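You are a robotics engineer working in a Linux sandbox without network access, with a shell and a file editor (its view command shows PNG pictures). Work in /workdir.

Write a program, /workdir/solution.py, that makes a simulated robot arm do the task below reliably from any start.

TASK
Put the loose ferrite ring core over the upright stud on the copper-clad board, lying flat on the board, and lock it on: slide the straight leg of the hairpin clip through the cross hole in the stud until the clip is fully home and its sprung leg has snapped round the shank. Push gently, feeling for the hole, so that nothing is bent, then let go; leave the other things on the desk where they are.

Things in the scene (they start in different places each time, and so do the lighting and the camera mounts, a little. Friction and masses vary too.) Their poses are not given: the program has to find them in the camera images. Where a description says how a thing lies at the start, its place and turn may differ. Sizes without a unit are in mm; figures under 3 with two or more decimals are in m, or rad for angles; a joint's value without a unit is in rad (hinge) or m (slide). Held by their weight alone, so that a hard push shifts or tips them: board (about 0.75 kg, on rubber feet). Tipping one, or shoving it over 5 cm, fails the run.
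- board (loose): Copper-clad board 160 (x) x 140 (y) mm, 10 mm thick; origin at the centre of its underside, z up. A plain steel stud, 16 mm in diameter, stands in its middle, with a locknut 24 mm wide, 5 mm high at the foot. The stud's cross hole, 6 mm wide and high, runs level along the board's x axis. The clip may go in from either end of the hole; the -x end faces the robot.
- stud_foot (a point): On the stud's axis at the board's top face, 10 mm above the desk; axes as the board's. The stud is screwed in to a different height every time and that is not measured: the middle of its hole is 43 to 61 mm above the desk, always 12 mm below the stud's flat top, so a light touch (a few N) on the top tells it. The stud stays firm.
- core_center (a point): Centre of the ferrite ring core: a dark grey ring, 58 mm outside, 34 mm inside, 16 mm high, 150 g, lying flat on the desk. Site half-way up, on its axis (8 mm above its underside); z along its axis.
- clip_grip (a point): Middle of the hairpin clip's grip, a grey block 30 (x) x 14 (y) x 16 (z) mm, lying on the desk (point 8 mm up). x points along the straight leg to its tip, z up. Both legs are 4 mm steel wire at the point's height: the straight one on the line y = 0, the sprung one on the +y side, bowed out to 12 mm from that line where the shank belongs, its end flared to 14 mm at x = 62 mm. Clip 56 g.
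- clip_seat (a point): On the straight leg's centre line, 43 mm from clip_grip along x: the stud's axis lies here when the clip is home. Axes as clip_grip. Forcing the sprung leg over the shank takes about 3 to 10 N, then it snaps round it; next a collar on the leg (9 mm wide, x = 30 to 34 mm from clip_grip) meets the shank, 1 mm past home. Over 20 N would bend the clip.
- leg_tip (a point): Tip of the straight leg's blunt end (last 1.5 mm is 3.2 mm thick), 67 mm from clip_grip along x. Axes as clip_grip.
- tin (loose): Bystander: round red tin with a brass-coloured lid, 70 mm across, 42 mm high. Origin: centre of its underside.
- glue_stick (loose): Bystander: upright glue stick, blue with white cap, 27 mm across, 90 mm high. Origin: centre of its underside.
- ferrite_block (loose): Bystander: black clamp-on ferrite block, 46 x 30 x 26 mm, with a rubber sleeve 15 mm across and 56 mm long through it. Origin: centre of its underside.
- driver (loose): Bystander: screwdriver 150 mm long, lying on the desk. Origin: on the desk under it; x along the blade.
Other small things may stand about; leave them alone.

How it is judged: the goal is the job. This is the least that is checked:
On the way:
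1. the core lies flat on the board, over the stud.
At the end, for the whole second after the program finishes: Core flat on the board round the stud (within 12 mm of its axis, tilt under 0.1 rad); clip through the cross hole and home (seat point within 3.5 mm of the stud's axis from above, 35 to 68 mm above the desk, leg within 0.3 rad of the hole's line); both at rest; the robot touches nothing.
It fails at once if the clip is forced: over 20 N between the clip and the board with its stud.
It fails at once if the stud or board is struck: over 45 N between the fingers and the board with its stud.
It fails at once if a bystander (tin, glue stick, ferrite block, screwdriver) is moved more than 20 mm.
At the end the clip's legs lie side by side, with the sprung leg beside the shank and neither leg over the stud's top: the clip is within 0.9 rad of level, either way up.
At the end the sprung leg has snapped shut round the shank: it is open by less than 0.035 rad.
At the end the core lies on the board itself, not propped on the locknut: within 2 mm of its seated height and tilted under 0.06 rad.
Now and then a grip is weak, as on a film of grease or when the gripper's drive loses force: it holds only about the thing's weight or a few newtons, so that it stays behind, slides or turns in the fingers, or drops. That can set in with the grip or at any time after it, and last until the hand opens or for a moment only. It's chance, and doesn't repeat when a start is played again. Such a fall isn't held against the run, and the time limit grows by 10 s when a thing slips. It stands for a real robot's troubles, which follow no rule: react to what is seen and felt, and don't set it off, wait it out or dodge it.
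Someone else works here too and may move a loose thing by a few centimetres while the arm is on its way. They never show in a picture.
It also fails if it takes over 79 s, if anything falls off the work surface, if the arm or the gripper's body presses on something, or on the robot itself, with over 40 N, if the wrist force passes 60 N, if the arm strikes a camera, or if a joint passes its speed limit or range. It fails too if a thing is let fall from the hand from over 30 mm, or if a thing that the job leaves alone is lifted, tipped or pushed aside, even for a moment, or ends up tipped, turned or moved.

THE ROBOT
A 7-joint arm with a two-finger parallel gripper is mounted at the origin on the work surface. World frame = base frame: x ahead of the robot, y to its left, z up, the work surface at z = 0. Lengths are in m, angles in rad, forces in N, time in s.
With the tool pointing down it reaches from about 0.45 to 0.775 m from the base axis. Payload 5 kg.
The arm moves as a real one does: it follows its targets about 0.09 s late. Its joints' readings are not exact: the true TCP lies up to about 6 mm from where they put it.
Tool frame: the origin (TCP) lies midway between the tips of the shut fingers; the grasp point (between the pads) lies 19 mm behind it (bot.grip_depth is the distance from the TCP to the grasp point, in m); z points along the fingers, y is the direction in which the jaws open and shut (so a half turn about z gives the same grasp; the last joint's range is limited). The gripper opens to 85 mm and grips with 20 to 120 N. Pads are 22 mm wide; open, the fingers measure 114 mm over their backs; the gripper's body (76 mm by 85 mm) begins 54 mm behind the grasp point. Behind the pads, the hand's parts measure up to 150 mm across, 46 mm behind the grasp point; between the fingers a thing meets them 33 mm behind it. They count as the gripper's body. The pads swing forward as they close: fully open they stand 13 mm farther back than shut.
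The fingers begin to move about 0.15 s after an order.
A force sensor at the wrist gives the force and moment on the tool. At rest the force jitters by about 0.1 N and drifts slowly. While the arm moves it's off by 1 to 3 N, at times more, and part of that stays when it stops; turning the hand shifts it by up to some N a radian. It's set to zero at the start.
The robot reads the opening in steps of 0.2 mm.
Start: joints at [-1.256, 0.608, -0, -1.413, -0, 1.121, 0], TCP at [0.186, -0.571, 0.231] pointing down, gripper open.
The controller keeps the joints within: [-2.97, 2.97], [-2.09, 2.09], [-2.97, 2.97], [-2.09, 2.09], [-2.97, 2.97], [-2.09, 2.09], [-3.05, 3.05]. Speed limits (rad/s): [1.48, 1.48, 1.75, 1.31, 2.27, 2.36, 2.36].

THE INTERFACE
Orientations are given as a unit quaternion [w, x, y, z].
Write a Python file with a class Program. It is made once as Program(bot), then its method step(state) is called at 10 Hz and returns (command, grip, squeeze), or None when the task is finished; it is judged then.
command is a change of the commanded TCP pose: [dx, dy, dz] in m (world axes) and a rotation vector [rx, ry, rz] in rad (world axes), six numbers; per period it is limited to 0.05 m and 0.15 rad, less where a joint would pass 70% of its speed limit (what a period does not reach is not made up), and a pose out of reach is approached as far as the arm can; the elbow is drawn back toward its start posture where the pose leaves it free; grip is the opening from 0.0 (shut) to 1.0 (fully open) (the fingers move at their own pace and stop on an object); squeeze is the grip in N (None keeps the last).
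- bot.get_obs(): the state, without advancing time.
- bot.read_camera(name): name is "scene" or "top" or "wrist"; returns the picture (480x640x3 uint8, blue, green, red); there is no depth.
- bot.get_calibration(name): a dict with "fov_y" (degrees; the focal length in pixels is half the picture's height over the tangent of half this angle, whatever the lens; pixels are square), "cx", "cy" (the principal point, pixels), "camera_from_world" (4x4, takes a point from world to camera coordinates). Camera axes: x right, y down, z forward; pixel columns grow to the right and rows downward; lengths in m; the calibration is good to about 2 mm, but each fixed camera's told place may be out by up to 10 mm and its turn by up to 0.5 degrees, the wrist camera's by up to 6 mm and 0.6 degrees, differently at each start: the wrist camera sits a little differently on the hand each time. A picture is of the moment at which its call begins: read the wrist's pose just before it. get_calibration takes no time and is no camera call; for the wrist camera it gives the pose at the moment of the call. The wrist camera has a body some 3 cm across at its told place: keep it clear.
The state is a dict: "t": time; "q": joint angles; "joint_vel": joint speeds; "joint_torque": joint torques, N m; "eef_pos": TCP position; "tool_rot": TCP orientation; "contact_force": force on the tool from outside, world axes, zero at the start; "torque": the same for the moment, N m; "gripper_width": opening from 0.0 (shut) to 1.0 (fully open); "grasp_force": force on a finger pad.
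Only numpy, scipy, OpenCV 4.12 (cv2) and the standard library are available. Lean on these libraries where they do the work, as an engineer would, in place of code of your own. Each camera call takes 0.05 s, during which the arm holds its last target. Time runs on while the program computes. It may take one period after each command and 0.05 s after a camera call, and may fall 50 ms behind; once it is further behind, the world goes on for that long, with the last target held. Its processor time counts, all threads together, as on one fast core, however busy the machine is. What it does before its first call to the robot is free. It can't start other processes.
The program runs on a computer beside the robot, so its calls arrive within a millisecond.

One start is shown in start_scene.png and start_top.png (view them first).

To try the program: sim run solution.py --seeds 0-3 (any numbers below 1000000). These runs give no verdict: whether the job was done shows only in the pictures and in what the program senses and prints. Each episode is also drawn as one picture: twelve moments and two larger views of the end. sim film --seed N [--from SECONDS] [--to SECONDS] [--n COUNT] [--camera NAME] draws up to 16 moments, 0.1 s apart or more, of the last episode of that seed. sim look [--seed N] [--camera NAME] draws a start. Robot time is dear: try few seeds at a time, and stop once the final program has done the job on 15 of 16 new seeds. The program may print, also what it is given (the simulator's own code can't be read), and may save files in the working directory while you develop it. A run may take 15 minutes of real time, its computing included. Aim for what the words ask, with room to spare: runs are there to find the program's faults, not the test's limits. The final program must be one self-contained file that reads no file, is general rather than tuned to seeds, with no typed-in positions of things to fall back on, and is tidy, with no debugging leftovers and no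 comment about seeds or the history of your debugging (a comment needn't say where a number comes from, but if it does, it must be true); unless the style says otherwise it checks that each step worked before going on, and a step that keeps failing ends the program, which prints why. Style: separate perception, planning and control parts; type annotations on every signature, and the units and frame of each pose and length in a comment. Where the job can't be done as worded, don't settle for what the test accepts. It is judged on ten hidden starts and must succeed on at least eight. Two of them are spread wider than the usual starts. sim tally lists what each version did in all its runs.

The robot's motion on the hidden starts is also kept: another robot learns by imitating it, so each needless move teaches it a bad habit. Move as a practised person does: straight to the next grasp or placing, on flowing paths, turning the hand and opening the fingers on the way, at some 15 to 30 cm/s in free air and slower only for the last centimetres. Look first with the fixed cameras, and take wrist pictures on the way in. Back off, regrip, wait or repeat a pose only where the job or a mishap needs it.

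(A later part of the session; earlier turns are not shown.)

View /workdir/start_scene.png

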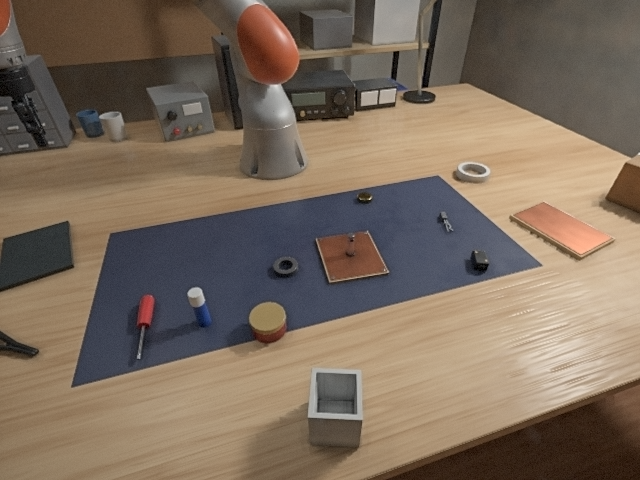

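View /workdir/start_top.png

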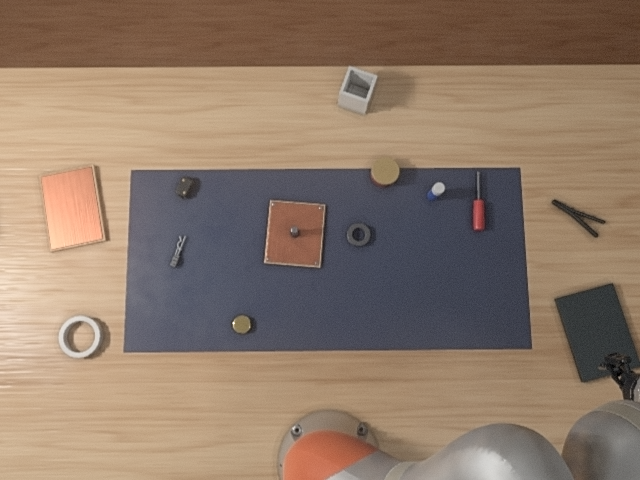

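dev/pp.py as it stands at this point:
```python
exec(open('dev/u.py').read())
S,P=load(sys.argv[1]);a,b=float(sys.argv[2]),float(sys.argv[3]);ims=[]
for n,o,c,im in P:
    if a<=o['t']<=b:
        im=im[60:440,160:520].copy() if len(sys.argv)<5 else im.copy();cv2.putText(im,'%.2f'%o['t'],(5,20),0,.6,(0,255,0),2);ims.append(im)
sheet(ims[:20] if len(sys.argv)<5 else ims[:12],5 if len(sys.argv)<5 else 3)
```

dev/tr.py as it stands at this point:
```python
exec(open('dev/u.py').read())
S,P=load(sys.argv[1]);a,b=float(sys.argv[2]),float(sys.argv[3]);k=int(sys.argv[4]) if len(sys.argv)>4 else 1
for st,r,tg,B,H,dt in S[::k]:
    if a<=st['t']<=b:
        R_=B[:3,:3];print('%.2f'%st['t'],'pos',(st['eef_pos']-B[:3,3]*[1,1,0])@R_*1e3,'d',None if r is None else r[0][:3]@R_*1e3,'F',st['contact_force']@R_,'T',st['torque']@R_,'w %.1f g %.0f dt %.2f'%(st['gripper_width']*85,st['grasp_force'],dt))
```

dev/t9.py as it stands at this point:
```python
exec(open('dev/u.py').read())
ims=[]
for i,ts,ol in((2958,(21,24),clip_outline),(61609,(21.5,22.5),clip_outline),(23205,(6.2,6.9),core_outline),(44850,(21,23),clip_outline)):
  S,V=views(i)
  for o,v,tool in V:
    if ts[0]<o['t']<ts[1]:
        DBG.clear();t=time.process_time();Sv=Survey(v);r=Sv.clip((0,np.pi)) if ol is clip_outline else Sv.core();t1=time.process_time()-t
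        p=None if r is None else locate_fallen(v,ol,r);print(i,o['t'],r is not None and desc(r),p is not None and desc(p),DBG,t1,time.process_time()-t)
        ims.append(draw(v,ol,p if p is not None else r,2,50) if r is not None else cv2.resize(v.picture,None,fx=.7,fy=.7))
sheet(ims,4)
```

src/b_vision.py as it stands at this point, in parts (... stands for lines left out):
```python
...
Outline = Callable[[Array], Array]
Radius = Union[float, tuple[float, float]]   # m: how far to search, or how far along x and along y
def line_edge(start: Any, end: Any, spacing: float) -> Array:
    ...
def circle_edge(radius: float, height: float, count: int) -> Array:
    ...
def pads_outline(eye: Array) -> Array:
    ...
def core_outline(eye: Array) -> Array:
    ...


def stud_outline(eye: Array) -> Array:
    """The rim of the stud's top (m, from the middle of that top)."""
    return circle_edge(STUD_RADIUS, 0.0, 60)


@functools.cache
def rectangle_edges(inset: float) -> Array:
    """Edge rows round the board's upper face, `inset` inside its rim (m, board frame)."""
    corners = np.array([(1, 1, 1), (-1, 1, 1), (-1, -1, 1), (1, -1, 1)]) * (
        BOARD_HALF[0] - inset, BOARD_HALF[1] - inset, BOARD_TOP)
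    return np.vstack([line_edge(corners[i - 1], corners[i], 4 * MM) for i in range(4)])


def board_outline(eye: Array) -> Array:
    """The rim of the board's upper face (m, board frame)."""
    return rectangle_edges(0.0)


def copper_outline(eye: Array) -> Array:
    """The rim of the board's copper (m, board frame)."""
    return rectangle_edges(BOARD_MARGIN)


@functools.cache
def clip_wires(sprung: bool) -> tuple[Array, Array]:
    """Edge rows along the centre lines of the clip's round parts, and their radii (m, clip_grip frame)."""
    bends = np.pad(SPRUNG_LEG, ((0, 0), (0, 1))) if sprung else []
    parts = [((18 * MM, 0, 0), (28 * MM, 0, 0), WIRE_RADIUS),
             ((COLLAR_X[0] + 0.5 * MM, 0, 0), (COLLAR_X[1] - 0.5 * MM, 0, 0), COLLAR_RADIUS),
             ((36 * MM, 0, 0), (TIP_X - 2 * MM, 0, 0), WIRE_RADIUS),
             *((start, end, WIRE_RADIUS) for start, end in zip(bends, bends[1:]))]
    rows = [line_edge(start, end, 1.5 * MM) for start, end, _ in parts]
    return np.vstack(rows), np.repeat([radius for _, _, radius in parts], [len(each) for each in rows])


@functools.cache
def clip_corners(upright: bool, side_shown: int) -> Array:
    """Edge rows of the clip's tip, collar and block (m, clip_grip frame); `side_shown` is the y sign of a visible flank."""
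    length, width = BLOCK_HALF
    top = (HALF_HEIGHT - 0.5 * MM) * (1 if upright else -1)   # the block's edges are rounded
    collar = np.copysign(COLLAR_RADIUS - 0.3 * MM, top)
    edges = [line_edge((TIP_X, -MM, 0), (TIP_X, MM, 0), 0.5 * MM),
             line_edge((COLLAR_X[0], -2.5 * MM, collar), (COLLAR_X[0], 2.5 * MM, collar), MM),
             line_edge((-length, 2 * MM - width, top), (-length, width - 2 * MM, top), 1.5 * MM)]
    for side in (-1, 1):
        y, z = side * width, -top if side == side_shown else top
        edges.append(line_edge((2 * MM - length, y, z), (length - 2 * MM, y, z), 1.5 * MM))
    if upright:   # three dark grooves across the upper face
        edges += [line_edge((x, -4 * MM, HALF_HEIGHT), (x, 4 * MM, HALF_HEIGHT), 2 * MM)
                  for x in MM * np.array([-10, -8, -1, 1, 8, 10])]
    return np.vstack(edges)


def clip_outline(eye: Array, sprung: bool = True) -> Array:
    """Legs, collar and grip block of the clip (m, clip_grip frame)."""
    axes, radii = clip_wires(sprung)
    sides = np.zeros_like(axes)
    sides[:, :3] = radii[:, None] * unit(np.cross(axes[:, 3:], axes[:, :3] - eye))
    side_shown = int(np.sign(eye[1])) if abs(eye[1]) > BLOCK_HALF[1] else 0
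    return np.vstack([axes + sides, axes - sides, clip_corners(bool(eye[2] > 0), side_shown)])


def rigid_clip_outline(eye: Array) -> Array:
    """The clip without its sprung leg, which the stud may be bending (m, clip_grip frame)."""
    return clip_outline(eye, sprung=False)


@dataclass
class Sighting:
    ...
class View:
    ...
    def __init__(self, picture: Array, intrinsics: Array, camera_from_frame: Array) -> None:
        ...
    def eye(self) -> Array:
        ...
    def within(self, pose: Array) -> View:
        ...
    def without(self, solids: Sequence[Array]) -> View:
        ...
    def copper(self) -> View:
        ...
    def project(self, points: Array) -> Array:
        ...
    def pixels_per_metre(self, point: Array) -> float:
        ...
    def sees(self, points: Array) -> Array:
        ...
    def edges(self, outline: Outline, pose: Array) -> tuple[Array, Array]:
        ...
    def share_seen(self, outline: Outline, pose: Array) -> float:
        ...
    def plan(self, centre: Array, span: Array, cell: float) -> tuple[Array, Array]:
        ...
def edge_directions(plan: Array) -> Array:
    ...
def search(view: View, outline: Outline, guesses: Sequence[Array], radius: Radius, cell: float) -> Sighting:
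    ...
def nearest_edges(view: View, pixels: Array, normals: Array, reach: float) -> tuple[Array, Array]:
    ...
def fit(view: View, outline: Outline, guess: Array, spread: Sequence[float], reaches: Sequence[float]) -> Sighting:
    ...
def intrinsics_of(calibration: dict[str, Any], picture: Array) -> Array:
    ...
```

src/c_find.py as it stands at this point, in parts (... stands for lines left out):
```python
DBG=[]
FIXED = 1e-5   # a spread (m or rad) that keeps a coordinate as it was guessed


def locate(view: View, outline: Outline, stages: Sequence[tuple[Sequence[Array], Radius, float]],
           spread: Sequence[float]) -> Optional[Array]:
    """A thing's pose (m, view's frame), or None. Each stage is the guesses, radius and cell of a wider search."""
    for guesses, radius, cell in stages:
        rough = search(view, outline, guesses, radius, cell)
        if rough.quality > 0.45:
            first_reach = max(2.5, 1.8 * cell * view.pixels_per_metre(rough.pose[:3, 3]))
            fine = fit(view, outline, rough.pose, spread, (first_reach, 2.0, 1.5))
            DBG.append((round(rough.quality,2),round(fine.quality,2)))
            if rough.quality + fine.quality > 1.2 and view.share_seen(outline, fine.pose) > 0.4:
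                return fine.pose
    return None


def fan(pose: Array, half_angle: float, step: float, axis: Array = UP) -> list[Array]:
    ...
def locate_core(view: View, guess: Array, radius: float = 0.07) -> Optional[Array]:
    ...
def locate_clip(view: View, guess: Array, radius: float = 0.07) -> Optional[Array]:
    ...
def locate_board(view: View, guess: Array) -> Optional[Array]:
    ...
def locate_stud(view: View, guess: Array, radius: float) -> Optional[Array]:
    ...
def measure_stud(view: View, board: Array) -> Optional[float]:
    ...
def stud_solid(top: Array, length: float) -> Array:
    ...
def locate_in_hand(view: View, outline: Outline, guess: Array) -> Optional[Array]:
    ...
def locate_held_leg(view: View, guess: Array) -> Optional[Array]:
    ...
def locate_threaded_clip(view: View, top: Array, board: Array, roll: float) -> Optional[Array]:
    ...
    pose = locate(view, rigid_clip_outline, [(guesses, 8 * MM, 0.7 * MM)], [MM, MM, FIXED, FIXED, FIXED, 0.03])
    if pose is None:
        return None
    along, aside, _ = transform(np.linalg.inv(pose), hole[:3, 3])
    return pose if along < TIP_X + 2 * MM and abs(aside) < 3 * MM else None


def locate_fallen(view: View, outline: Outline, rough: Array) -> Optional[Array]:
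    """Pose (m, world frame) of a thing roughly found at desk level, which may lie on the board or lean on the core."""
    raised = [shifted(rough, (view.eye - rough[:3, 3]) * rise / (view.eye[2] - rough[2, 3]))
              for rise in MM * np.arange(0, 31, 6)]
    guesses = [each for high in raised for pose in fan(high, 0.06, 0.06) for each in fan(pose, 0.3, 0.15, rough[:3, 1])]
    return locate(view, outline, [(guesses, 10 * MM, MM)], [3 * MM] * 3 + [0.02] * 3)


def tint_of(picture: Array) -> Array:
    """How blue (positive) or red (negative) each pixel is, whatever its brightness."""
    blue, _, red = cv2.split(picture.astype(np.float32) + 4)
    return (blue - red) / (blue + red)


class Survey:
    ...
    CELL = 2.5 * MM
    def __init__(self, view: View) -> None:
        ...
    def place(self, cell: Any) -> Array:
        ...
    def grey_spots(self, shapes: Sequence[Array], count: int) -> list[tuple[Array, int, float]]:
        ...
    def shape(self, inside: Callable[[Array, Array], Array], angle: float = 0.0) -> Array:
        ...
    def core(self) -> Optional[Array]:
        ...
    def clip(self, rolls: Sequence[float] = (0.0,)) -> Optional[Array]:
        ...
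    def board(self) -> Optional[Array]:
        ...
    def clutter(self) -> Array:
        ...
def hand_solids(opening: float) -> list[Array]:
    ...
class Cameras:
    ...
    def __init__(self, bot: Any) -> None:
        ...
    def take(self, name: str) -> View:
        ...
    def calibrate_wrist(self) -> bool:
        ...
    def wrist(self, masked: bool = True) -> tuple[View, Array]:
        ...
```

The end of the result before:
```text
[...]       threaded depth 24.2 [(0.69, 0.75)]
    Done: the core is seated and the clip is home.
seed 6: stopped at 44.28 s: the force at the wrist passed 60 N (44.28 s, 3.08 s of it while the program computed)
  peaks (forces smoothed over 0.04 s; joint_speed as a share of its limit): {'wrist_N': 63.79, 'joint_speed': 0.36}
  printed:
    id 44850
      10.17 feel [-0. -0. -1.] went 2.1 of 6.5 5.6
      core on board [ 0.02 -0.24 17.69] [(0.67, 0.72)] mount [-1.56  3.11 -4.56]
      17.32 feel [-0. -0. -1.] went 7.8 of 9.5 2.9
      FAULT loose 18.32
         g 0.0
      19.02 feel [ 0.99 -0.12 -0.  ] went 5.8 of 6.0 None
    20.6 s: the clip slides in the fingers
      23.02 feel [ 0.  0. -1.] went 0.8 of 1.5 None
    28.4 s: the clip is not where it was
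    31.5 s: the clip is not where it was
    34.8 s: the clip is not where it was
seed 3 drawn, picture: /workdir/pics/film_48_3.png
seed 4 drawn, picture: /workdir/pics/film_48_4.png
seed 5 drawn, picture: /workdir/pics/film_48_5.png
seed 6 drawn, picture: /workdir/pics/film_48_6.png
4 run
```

```bash
cd /workdir; python3 dev/pp.py 61609 13.5 34; cp pics/a.png pics/b.png;  python3 dev/pp.py 44850 19.5 45; cp pics/a.png pics/c.png; python3 dev/pp.py 23205 6.3 9; python3 dev/tr.py 61609 17.8 19;  python3 dev/tr.py 61609 32 34; python3 dev/tr.py 44850 43 45; sim film --seed 3 --from 13.8 --to 19.2 --n 16
```

View /workdir/pics/b.png

View /workdir/pics/c.png

View /workdir/pics/a.png

```text
17.80 pos [-39.05 158.34  34.98] d [-1.47  0.16 -2.61] F [-0.11  0.06  0.13] T [ 0.01 -0.01 -0.01] w 13.9 g 0 dt 0.00
17.90 pos [-40.52 158.49  32.37] d [-1.47  0.16 -2.61] F [-0.55 -0.38 -0.38] T [ 0.01 -0.01 -0.  ] w 13.9 g 0 dt 0.00
18.00 pos [-41.99 158.65  29.76] d [-1.47  0.16 -2.61] F [ 0.11 -0.13 -0.25] T [ 0.03 -0.    0.02] w 13.9 g 0 dt 0.00
18.10 pos [-43.46 158.8   27.15] d [-1.47  0.16 -2.61] F [-0.81 -0.06 -0.21] T [ 0.01 -0.   -0.  ] w 13.9 g 0 dt 0.00
18.20 pos [-44.93 158.95  24.54] d [-1.47  0.16 -2.61] F [ 0.15 -0.65 -0.08] T [-0.01  0.01 -0.01] w 13.9 g 0 dt 0.00
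18.30 pos [-46.4  159.11  21.93] d [-1.47  0.16 -2.61] F [ 0.37  0.43 -0.34] T [ 0.01 -0.01  0.  ] w 13.9 g 0 dt 0.00
18.40 pos [-47.87 159.27  19.32] d [-1.47  0.16 -2.61] F [-0.38 -0.35 -0.38] T [ 0.02  0.02 -0.  ] w 13.9 g 0 dt 0.00
18.50 pos [-48.86 159.5   17.09] d [ 1.62 -0.04  2.39] F [ 2.33 -3.03 37.55] T [-0.99 -0.36  0.04] w 13.9 g 19 dt 0.00
18.60 pos [-48.46 159.7   16.98] d [0. 0. 0.] F [ 0.52 -2.17 35.15] T [-0.83  0.01  0.01] w 13.9 g 18 dt 0.00
18.70 pos [-48.41 159.57  17.51] d [0. 0. 0.] F [-0.83 -1.26 15.12] T [-0.5   0.17  0.  ] w 13.9 g 8 dt 0.00
18.80 pos [-48.41 159.74  17.52] d [-0.    0.    6.77] F [0.66 2.09 9.63] T [ 0.19 -0.14  0.01] w 19.8 g 5 dt 0.00
18.90 pos [-48.94 159.5   19.27] d [-0.    0.   17.73] F [-0.1  -0.32 -1.33] T [ 0.01  0.02 -0.  ] w 33.5 g 0 dt 0.00
19.00 pos [-49.1  159.42  28.83] d [-0.    0.   21.91] F [-0.42 -0.19 -1.92] T [ 0.    0.01 -0.  ] w 34.1 g 0 dt 0.00
32.02 pos [-46.65 160.07  88.07] d [  0.69   0.22 -10.7 ] F [-0.36  0.11 -0.19] T [0.   0.02 0.01] w 34.1 g 0 dt 0.00
32.12 pos [-45.54 160.37  84.9 ] d [  0.11   0.03 -17.01] F [-0.02 -0.87  1.57] T [0.02 0.01 0.  ] w 34.1 g 0 dt 0.00
32.23 pos [-44.99 160.57  73.08] d [  0.09  -0.02 -14.6 ] F [-0.07 -0.5   0.55] T [ 0.01 -0.02 -0.02] w 34.1 g 0 dt 0.03
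32.38 pos [-45.02 160.51  56.17] d [  0.09  -0.02 -13.65] F [-0.79 -0.42  1.44] T [ 0.01 -0.01  0.  ] w 34.1 g 0 dt 0.00
32.48 pos [-44.92 160.49  42.82] d [  0.    -0.   -13.77] F [-0.45 -0.79 -0.07] T [-0.01  0.01  0.  ] w 34.1 g 0 dt 0.00
32.58 pos [-44.89 160.47  29.09] d [  0.    -0.   -10.24] F [ 0.7  -0.74 -0.47] T [0.01 0.03 0.01] w 34.1 g 0 dt 0.00
32.67 pos [-44.99 160.43  16.42] d [ 0.  -0.  -5.6] F [ 0.55 -0.38 -0.39] T [ 0.03 -0.    0.01] w 34.1 g 0 dt 0.00
32.77 pos [-45.06 160.41   7.36] d [ 0.   -0.   -0.75] F [-0.11 -0.06 -0.51] T [ 0.01 -0.01  0.01] w 34.1 g 0 dt 0.00
32.88 pos [-45.11 160.39   2.86] d [0. 0. 0.] F [-0.3  -0.04 -0.95] T [0.   0.01 0.01] w 34.1 g 0 dt 0.00
32.98 pos [-45.04 160.44   2.54] d [0. 0. 0.] F [-9.74 -3.73 33.56] T [-0.64  2.11  0.01] w 34.1 g 17 dt 0.00
33.08 pos [-44.55 160.9    2.88] d [0. 0. 0.] F [-9.77 -4.72 60.44] T [-1.1   1.72 -0.08] w 28.6 g 31 dt 0.00
43.03 pos [  78.43 -308.92  143.71] d [-10.11 -24.23  -7.99] F [-0.34  0.3  -0.63] T [ 0.01  0.03 -0.03] w 34.1 g 0 dt 0.06
43.18 pos [  68.39 -335.23  136.46] d [-10.39 -22.41 -10.67] F [-0.27  2.71  0.73] T [ 0.16 -0.04 -0.02] w 34.1 g 0 dt 0.00
43.28 pos [  58.9  -357.48  128.18] d [ -8.32 -16.51 -13.75] F [-0.86 -0.16  0.19] T [-0.01  0.   -0.02] w 34.1 g 0 dt 0.00
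43.38 pos [  49.1  -378.31  116.78] d [ -4.62  -8.7  -17.02] F [ 0.24 -0.61  0.23] T [-0.06  0.03 -0.02] w 34.1 g 0 dt 0.10
43.53 pos [  41.23 -393.9   101.39] d [ -1.38  -2.53 -19.78] F [-0.16  0.37  1.46] T [ 0.   -0.01 -0.04] w 34.1 g 0 dt 0.00
43.63 pos [  37.83 -400.3    84.61] d [ -2.47   1.24 -19.27] F [-1.62 -1.64  0.42] T [-0.06  0.05 -0.04] w 34.1 g 0 dt 0.02
43.78 pos [  35.71 -402.14   63.9 ] d [ -1.2    0.69 -15.77] F [-0.17 -0.31  1.31] T [-0.06 -0.02 -0.04] w 34.1 g 0 dt 0.00
43.88 pos [  33.79 -401.19   46.93] d [ -0.6    0.34 -14.86] F [-1.36 -0.09 -0.44] T [-0.01  0.02 -0.02] w 34.1 g 0 dt 0.00
43.98 pos [  32.63 -400.52   31.22] d [ -0.3    0.17 -11.72] F [-0.82 -1.    0.36] T [-0.03  0.04 -0.02] w 34.1 g 0 dt 0.00
44.08 pos [  32.03 -400.18   17.31] d [-0.3   0.17 -7.1 ] F [-0.19 -0.31 -0.26] T [-0.01  0.01 -0.03] w 34.1 g 0 dt 0.00
44.18 pos [  31.6  -399.93    6.7 ] d [ 0.   -0.   -1.59] F [-0.28 -0.84 -0.16] T [-0.02  0.03 -0.04] w 34.1 g 0 dt 0.00
picture: /workdir/pics/part_2_3.png
```

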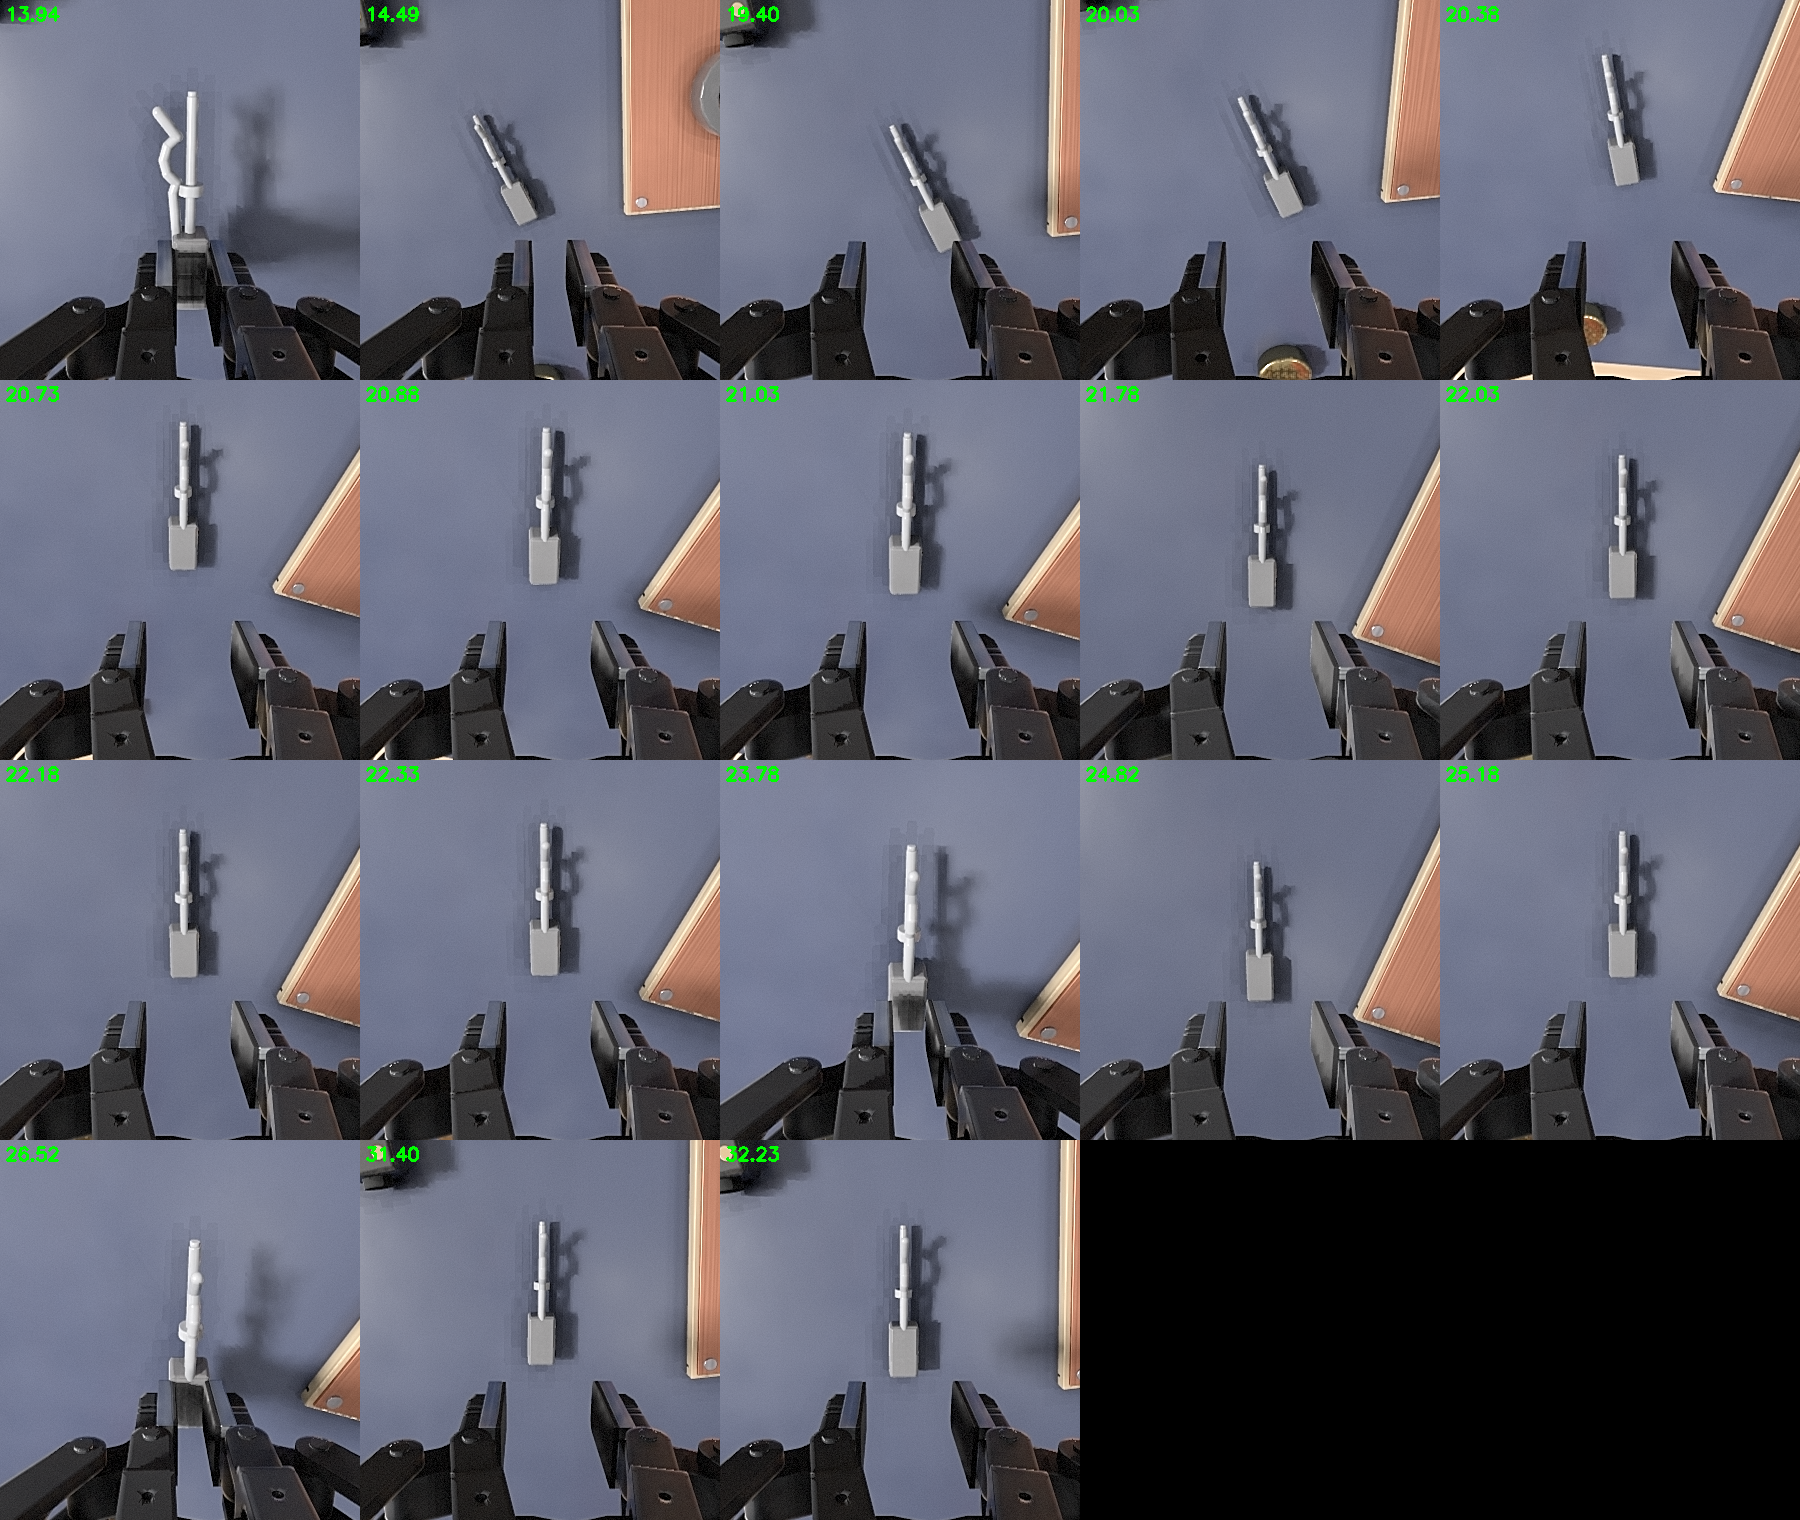

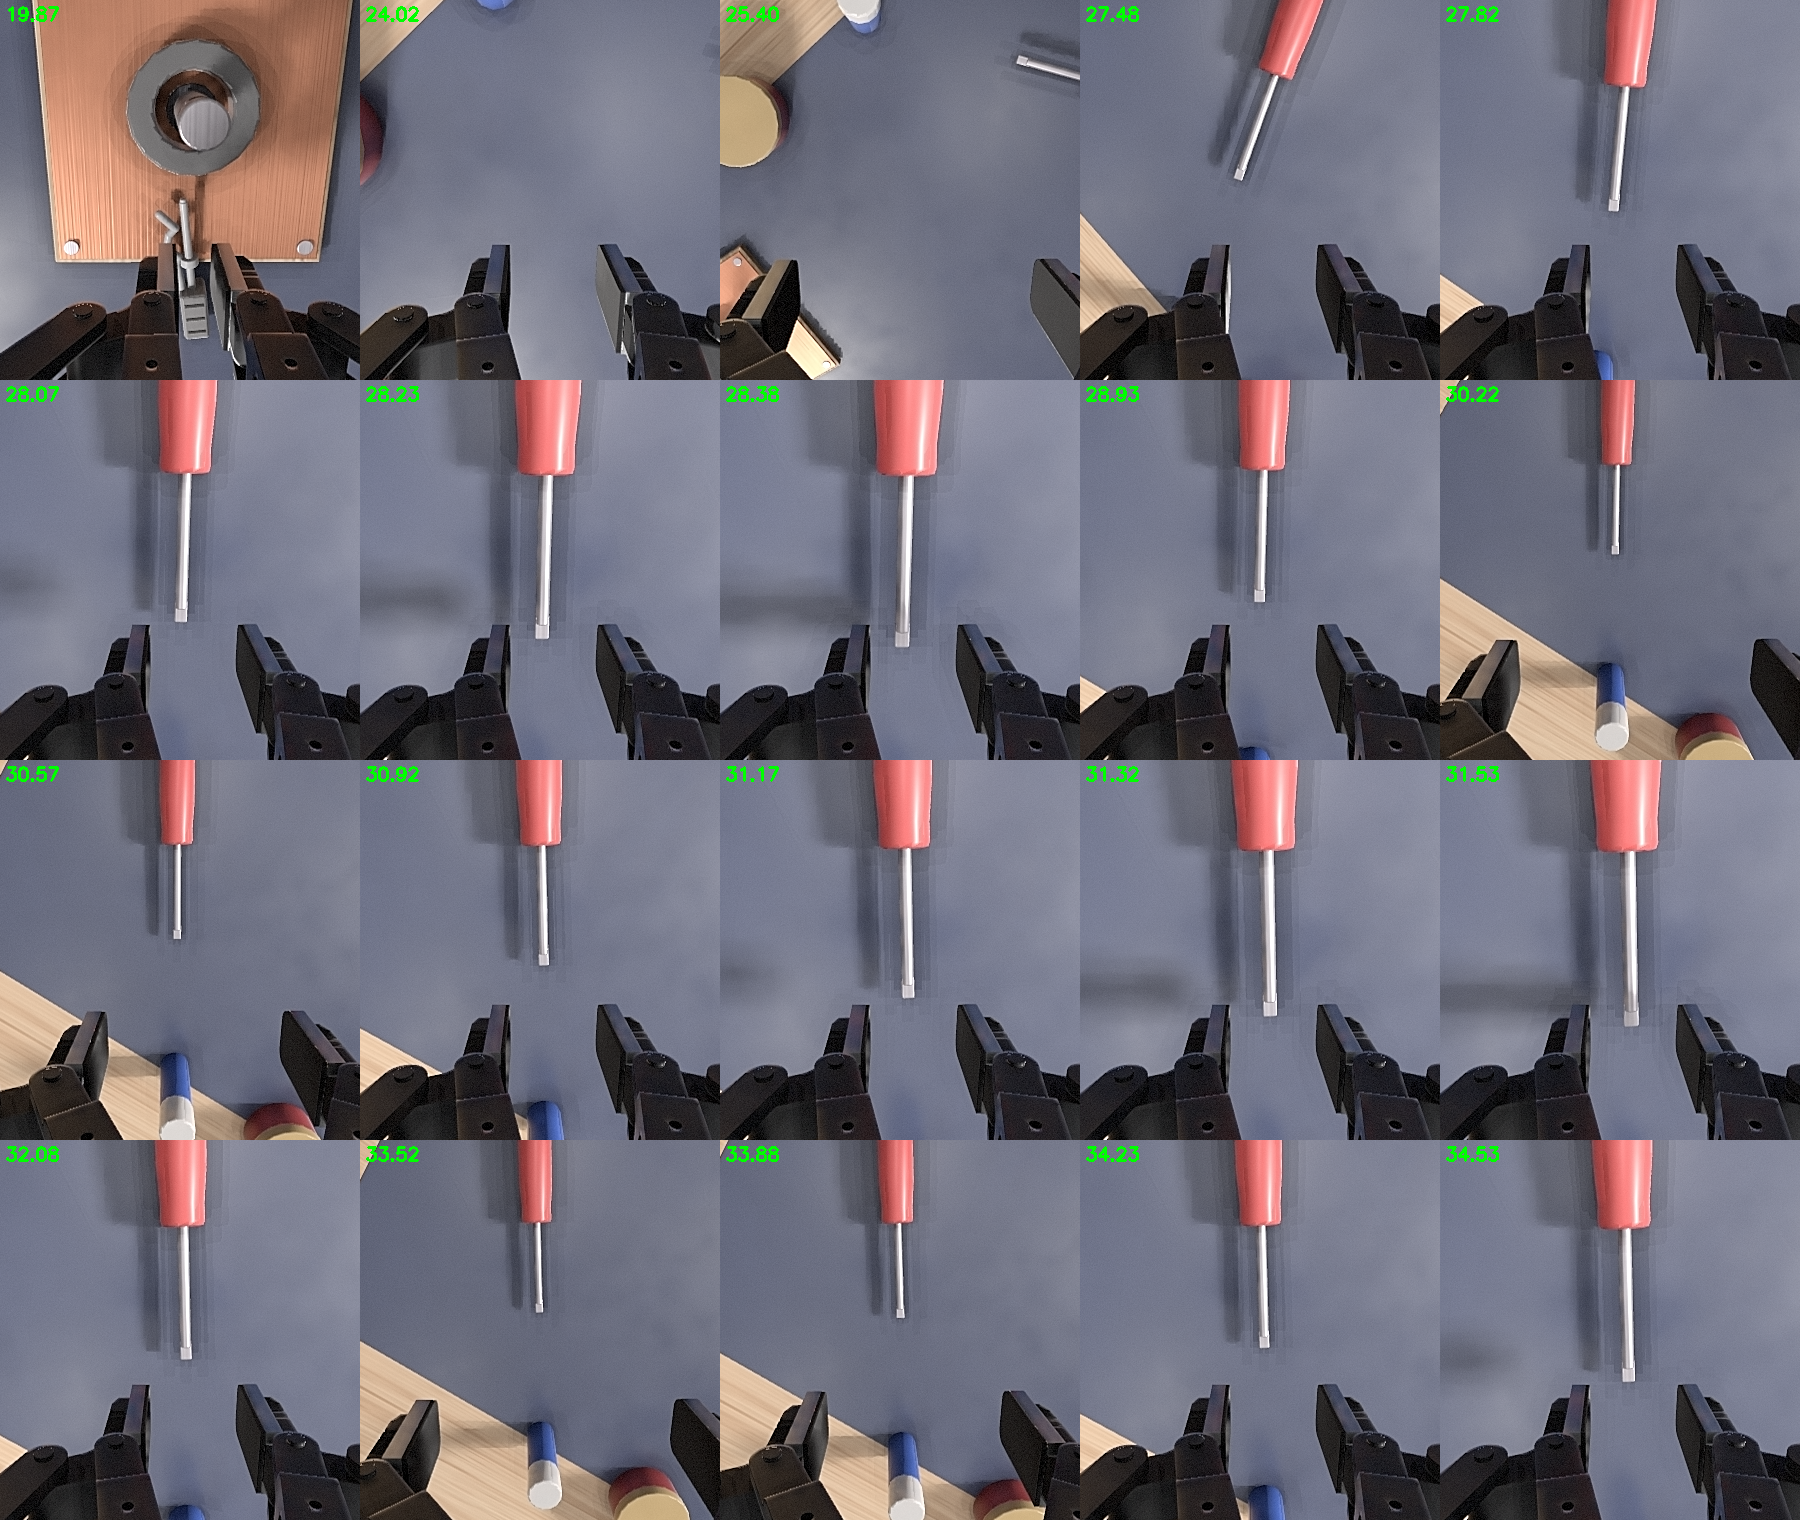

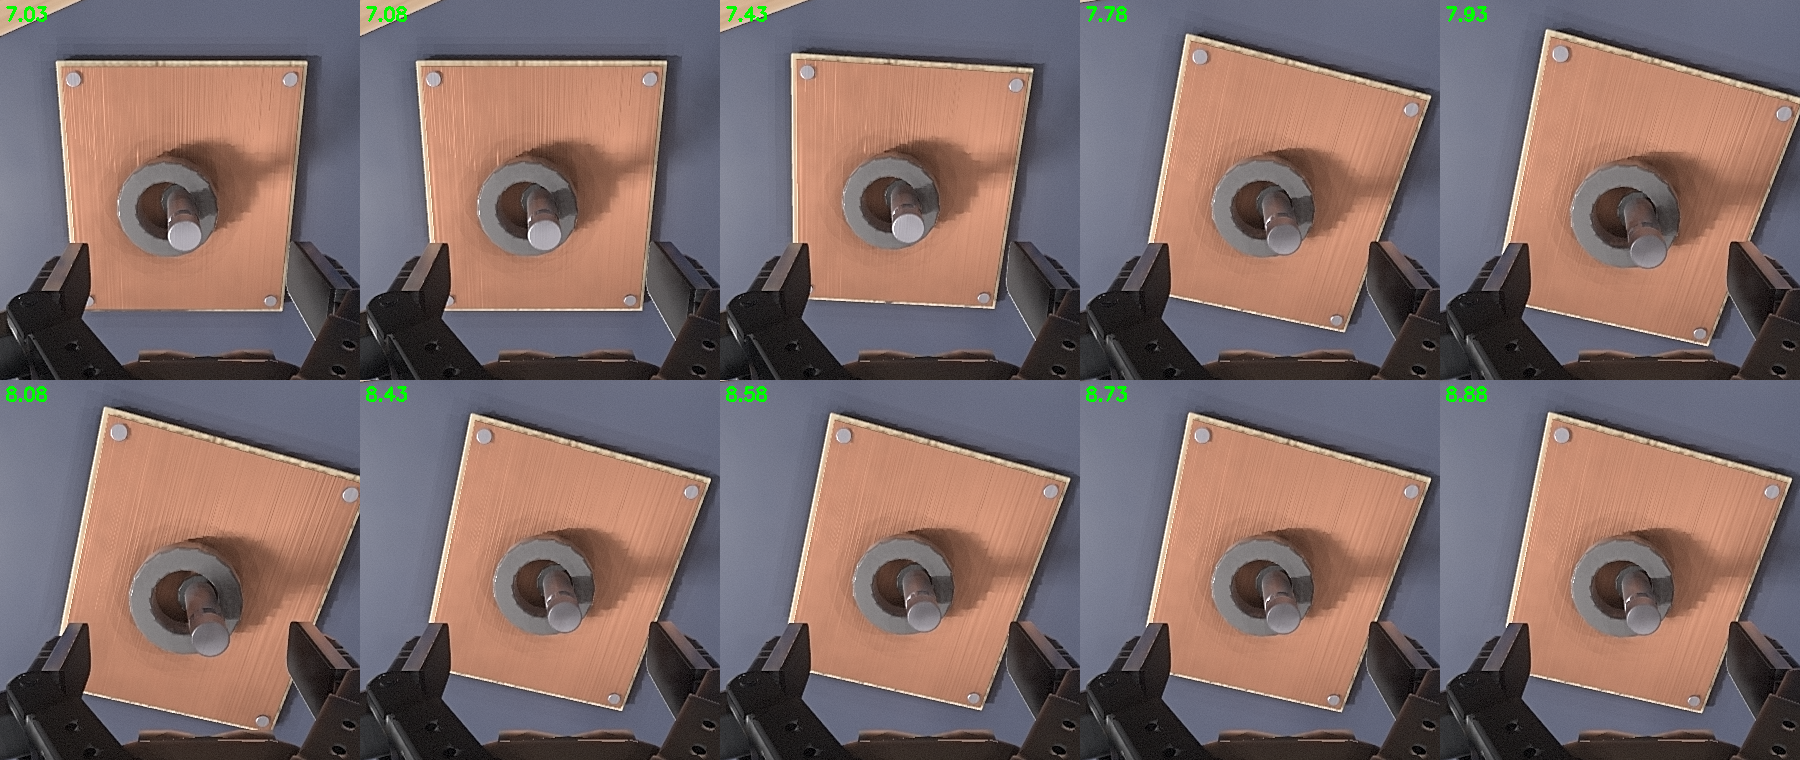

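```bash
cd /workdir; mkdir -p data/keep; for i in 61609 44850 23205 2958; do cp data/run_$(printf %05d $i).pkl data/run_$((i%10000+90000)).pkl; done; python3 - <<'E'
exec(open('dev/ed.py').read())
s=open('src/b_vision.py').read()
a=s.index('@functools.cache\ndef clip_corners');b=s.index('def rigid_clip_outline')
s=s[:a]+'''@functools.cache
def clip_corners(on_side: bool, face: int, flank: int) -> Array:
    """Edge rows of the clip's tip, collar and block (m, clip_grip frame).

    The camera looks at the block's z face, or its y face if `on_side`; `face` is that face's sign,
    and `flank` the sign of the long face that shows beside it, or 0.
    """
    length, (width, height) = BLOCK_HALF[0], (HALF_HEIGHT, BLOCK_HALF[1]) if on_side else (BLOCK_HALF[1], HALF_HEIGHT)
    top, collar = face * (height - 0.5 * MM), face * (COLLAR_RADIUS - 0.3 * MM)   # the edges are rounded
    edges = [line_edge((TIP_X, -MM, 0), (TIP_X, MM, 0), 0.5 * MM),
             line_edge((COLLAR_X[0], -2.5 * MM, collar), (COLLAR_X[0], 2.5 * MM, collar), MM),
             line_edge((-length, 2 * MM - width, top), (-length, width - 2 * MM, top), 1.5 * MM)]
    for side in (-1, 1):
        y, z = side * width, -top if side == flank else top
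        edges.append(line_edge((2 * MM - length, y, z), (length - 2 * MM, y, z), 1.5 * MM))
    if on_side:
        return np.vstack(edges)[:, [0, 2, 1, 3, 5, 4]]
    if face > 0:   # three dark grooves across the upper face
        edges += [line_edge((x, -4 * MM, height), (x, 4 * MM, height), 2 * MM) for x in MM * np.array([-10, -8, -1, 1, 8, 10])]
    return np.vstack(edges)


def clip_outline(eye: Array, sprung: bool = True) -> Array:
    """Legs, collar and grip block of the clip (m, clip_grip frame)."""
    axes, radii = clip_wires(sprung)
    sides = np.zeros_like(axes)
    sides[:, :3] = radii[:, None] * unit(np.cross(axes[:, 3:], axes[:, :3] - eye))
    on_side = bool(abs(eye[1]) > 1.5 * abs(eye[2]))
    above, beside = (eye[1], eye[2]) if on_side else (eye[2], eye[1])
    flank = int(np.sign(beside)) if abs(beside) > BLOCK_HALF[1] else 0
    return np.vstack([axes + sides, axes - sides, clip_corners(on_side, 1 if above > 0 else -1, flank)])


'''+s[b:]
open('src/b_vision.py','w').write(s)
s=open('src/c_find.py').read()
a=s.index('def locate_fallen');b=s.index('def tint_of')
s=s[:a]+'''def locate_fallen(view: View, outline: Outline, rough: Array, rolls: Sequence[float]) -> Optional[Array]:
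    """Pose (m, world frame) of a thing roughly found at desk level, at one of the given rolls (rad).

    It may lie on the board or lean on something.
    """
    toward_eye = (view.eye - rough[:3, 3]) / (view.eye[2] - rough[2, 3])
    guesses = [each for rise in MM * np.arange(0, 29, 7) for turn in (0.0, -0.06, 0.06) for roll in rolls
               for each in fan(make_pose(rough[:3, 3] + rise * toward_eye, yaw_of(rough) + turn, roll), 0.3, 0.15,
                               np.cross(UP, rough[:3, 0]))]
    return locate(view, outline, [(guesses, 8 * MM, MM)], [3 * MM] * 3 + [0.005] * 2 + [0.02], SURE)


'''+s[b:]
open('src/c_find.py','w').write(s)
sub('src/c_find.py',("           spread: Sequence[float]) -> Optional[Array]:","           spread: Sequence[float], least_score: float = LIKELY) -> Optional[Array]:"),
("if rough.quality > 0.45:","if rough.quality > least_score:"),
("FIXED = 1e-5 ","LIKELY, SURE = 0.45, 0.45   # search scores: enough for a thing expected there, and to tell it from others\nFIXED = 1e-5 "))
E
cat > dev/t9.py <<'E'
exec(open('dev/u.py').read())
R3=(0,np.pi,np.pi/2)
for i,ts in((91609,(14,34)),(94850,(19,45)),(92958,(14.9,17))):
  S,V=views(i)
  for o,v,tool in V:
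    if ts[0]<o['t']<ts[1] and o['gripper_width']>.2:
        DBG.clear();r=Survey(v).clip(R3);t=time.process_time()
        p=None if r is None else locate_fallen(v,clip_outline,r,R3);t=time.process_time()-t
        if p is not None: locate_clip(v,p); locate_clip(v,make_pose(p[:3,3],yaw_of(p),0 if abs(p[2,2])<.5 else np.pi/2))
        print(i,'%.1f z%.2f'%(o['t'],tool[2,3]),r is not None and desc(r)[[0,1,3,5]].round(),p is not None and desc(p).round(),DBG,round(t,2))
E
python3 dev/t9.py
```

```text
91609 19.4 z0.09 [492. 217.  90.  24.] [491. 217.   9.  94.  17.  25.] [(0.78, 0.69), (0.8, 0.69), (0.47, 0.54), (0.47, 0.44)] 0.36
91609 20.0 z0.10 [490. 217.  90.  24.] [488. 216.   3.  93.  16.  25.] [(0.79, 0.75), (0.81, 0.75), (0.47, 0.35), (0.49, 0.39)] 0.34
91609 20.4 z0.11 [492. 217.  90.  24.] [486. 214.  -0.  90.  14.  24.] [(0.82, 0.83), (0.82, 0.82), (0.45, 0.47), (0.46, 0.47)] 0.29
91609 20.7 z0.09 [490. 217.  90.  24.] [491. 217.  10.  89.  -3.  24.] [(0.81, 0.82), (0.81, 0.82), (0.47, 0.53), (0.47, 0.53)] 0.3
91609 20.9 z0.07 [490. 217.  90.  24.] [491. 217.  10.  89.  -1.  24.] [(0.81, 0.81), (0.81, 0.8), (0.47, 0.5), (0.46, 0.47)] 0.33
91609 21.0 z0.06 [490. 217.  90.  24.] [492. 217.  10.  88.  -2.  24.] [(0.81, 0.77), (0.8, 0.75), (0.46, 0.49), (0.45, 0.5)] 0.31
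91609 21.8 z0.09 [490. 217.  90.  24.] [491. 217.   7.  88.  -4.  24.] [(0.8, 0.89), (0.81, 0.89), (0.47, 0.57), (0.46, 0.55)] 0.29
91609 22.0 z0.09 [490. 217.  90.  24.] [491. 217.   9.  88.  -4.  24.] [(0.8, 0.89), (0.81, 0.88), (0.47, 0.53), (0.46, 0.53)] 0.29
91609 22.2 z0.08 [490. 217.  90.  24.] [491. 217.   8.  89.  -2.  24.] [(0.81, 0.82), (0.81, 0.82), (0.48, 0.54), (0.47, 0.53)] 0.28
91609 22.3 z0.08 [490. 217.  90.  24.] [490. 216.   8.  89.   0.  24.] [(0.81, 0.77), (0.8, 0.77), (0.46, 0.49)] 0.3
91609 24.8 z0.09 [484. 217.  90.  24.] [484. 216.   7.  90.   9.  25.] [(0.8, 0.81), (0.81, 0.81), (0.48, 0.47), (0.47, 0.47)] 0.29
91609 25.2 z0.08 [483. 216.  90.  24.] [482. 215.   5.  90.   9.  25.] [(0.82, 0.8), (0.82, 0.8), (0.47, 0.49), (0.47, 0.47)] 0.31
91609 31.4 z0.09 [511. 238.  90.   0.] [504. 240.  -6.  88.  15.  -3.] [(0.82, 0.9), (0.8, 0.89), (0.46, 0.56), (0.46, 0.41)] 0.26
91609 32.2 z0.07 [510. 241.  90.  -6.] [510. 240.   7.  88.  -0.  -2.] [(0.81, 0.83), (0.82, 0.82), (0.48, 0.62), (0.5, 0.63)] 0.28
94850 24.0 z0.09 [ 547. -361.   90.   36.] [ 544. -360.   17.   79.   23.   31.] [(0.76, 0.9), (0.81, 0.9), (0.51, 0.64), (0.51, 0.67)] 0.32
94850 25.4 z0.20 [ 594. -325.   90. -144.] [ 590. -332.  -10.   96.   -4. -146.] [(0.69, 0.96), (0.77, 0.96)] 0.34
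94850 27.5 z0.14 [ 596. -323.   90. -144.] [ 594. -326.   11.   87.   18. -147.] [(0.78, 0.87), (0.78, 0.84)] 0.33
94850 27.8 z0.10 [ 596. -324.   90. -144.] [ 593. -325.    2.   87.  -15. -144.] [(0.75, 0.81), (0.75, 0.82)] 0.31
94850 28.1 z0.06 [ 595. -324.   90. -144.] [ 593. -325.    3.   87.  -15. -144.] [(0.69, 0.86), (0.71, 0.86)] 0.33
94850 28.2 z0.04 [ 595. -324.   90. -144.] [ 593. -322.    2.   86.  -15. -141.] [(0.68, 0.6), (0.7, 0.62)] 0.37
94850 28.4 z0.03 [ 595. -324.   90. -144.] [ 593. -323.    4.   86.  -15. -142.] [(0.68, 0.57), (0.68, 0.8)] 0.36
94850 28.9 z0.09 [ 596. -324.   90. -144.] [ 593. -326.    4.   88.  -16. -144.] [(0.73, 0.9), (0.73, 0.9)] 0.31
94850 30.2 z0.20 [ 596. -324.   90. -144.] [ 593. -326.   -3.   88.  -15. -145.] [(0.76, 0.92), (0.79, 0.92)] 0.33
94850 30.6 z0.18 [ 596. -323.   90. -144.] [ 595. -325.   -4.   89.   17. -146.] [(0.76, 0.92), (0.8, 0.91)] 0.32
94850 30.9 z0.11 [ 595. -324.   90. -144.] [ 592. -325.    3.   88.  -16. -144.] [(0.72, 0.92), (0.74, 0.92)] 0.32
94850 31.2 z0.06 [ 595. -324.   90. -144.] [ 593. -325.    4.   87.  -15. -144.] [(0.7, 0.84), (0.7, 0.84)] 0.37
94850 31.3 z0.04 [ 595. -324.   90. -144.] [ 594. -325.    4.   87.  -16. -144.] [(0.67, 0.79), (0.69, 0.8)] 0.37
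94850 31.5 z0.03 [ 595. -324.   90. -144.] [ 596. -325.   25.   87.   11. -146.] [(0.67, 0.71), (0.64, 0.72)] 0.32
94850 32.1 z0.09 [ 596. -324.   90. -144.] [ 593. -326.    4.   88.  -16. -144.] [(0.75, 0.92), (0.74, 0.92)] 0.35
94850 33.5 z0.20 [ 596. -324.   90. -144.] [ 595. -324.   -8.   88.   15. -146.] [(0.76, 0.92), (0.78, 0.92)] 0.29
94850 33.9 z0.18 [ 596. -323.   90. -144.] [ 597. -323.  -22.   88.   -0. -146.] [(0.76, 0.87), (0.8, 0.87)] 0.29
94850 34.2 z0.11 [ 595. -324.   90. -144.] [ 592. -325.    3.   88.  -16. -144.] [(0.72, 0.96), (0.74, 0.96)] 0.35
94850 34.5 z0.06 [ 595. -324.   90. -144.] [ 593. -325.    4.   87.  -15. -144.] [(0.68, 0.81), (0.7, 0.81)] 0.37
94850 34.7 z0.04 [ 595. -324.   90. -144.] [ 593. -325.   12.   85.   21. -146.] [(0.67, 0.64), (0.66, 0.65)] 0.47
94850 34.8 z0.03 [ 595. -324.   90. -144.] [ 594. -326.   32.   87.   19. -146.] [(0.67, 0.77), (0.63, 0.77)] 0.48
94850 35.5 z0.09 [ 596. -324.   90. -144.] [ 593. -326.    3.   88.  -16. -144.] [(0.74, 0.87), (0.74, 0.87)] 0.45
94850 36.9 z0.20 [ 596. -324.   90. -144.] [ 593. -326.   -2.   88.  -16. -146.] [(0.76, 0.87), (0.78, 0.88)] 0.43
94850 43.0 z0.14 [570. -19.  90. -11.] False [(0.58, 0.51)] 0.41
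94850 43.4 z0.12 [ 594. -330.   90. -150.] [ 587. -334.  -27.   94.  -16. -147.] [(0.67, 0.93), (0.74, 0.94)] 0.35
94850 43.6 z0.08 [ 596. -330.   90. -150.] [ 593. -326.   17.   91.    9. -145.] [(0.68, 0.83), (0.7, 0.83)] 0.36
92958 15.2 z0.09 [540.  46.  90.  -6.] [538.  44.   7.  -0.  -0.  -3.] [(0.77, 0.77), (0.75, 0.77), (0.74, 0.8)] 0.31
92958 15.7 z0.09 [539.  46.  90.  -6.] [538.  44.   7.  -0.  -0.  -3.] [(0.77, 0.76), (0.73, 0.77), (0.73, 0.81)] 0.29
92958 16.1 z0.13 [539.  45.  90.  -6.] [538.  44.   8.  -0.   0.  -3.] [(0.78, 0.85), (0.76, 0.86), (0.77, 0.83)] 0.28
92958 16.6 z0.07 [540.  45.  90.  -6.] [540.  44.  11.  -1.  -2.  -3.] [(0.77, 0.86), (0.75, 0.87), (0.73, 0.76)] 0.28
```

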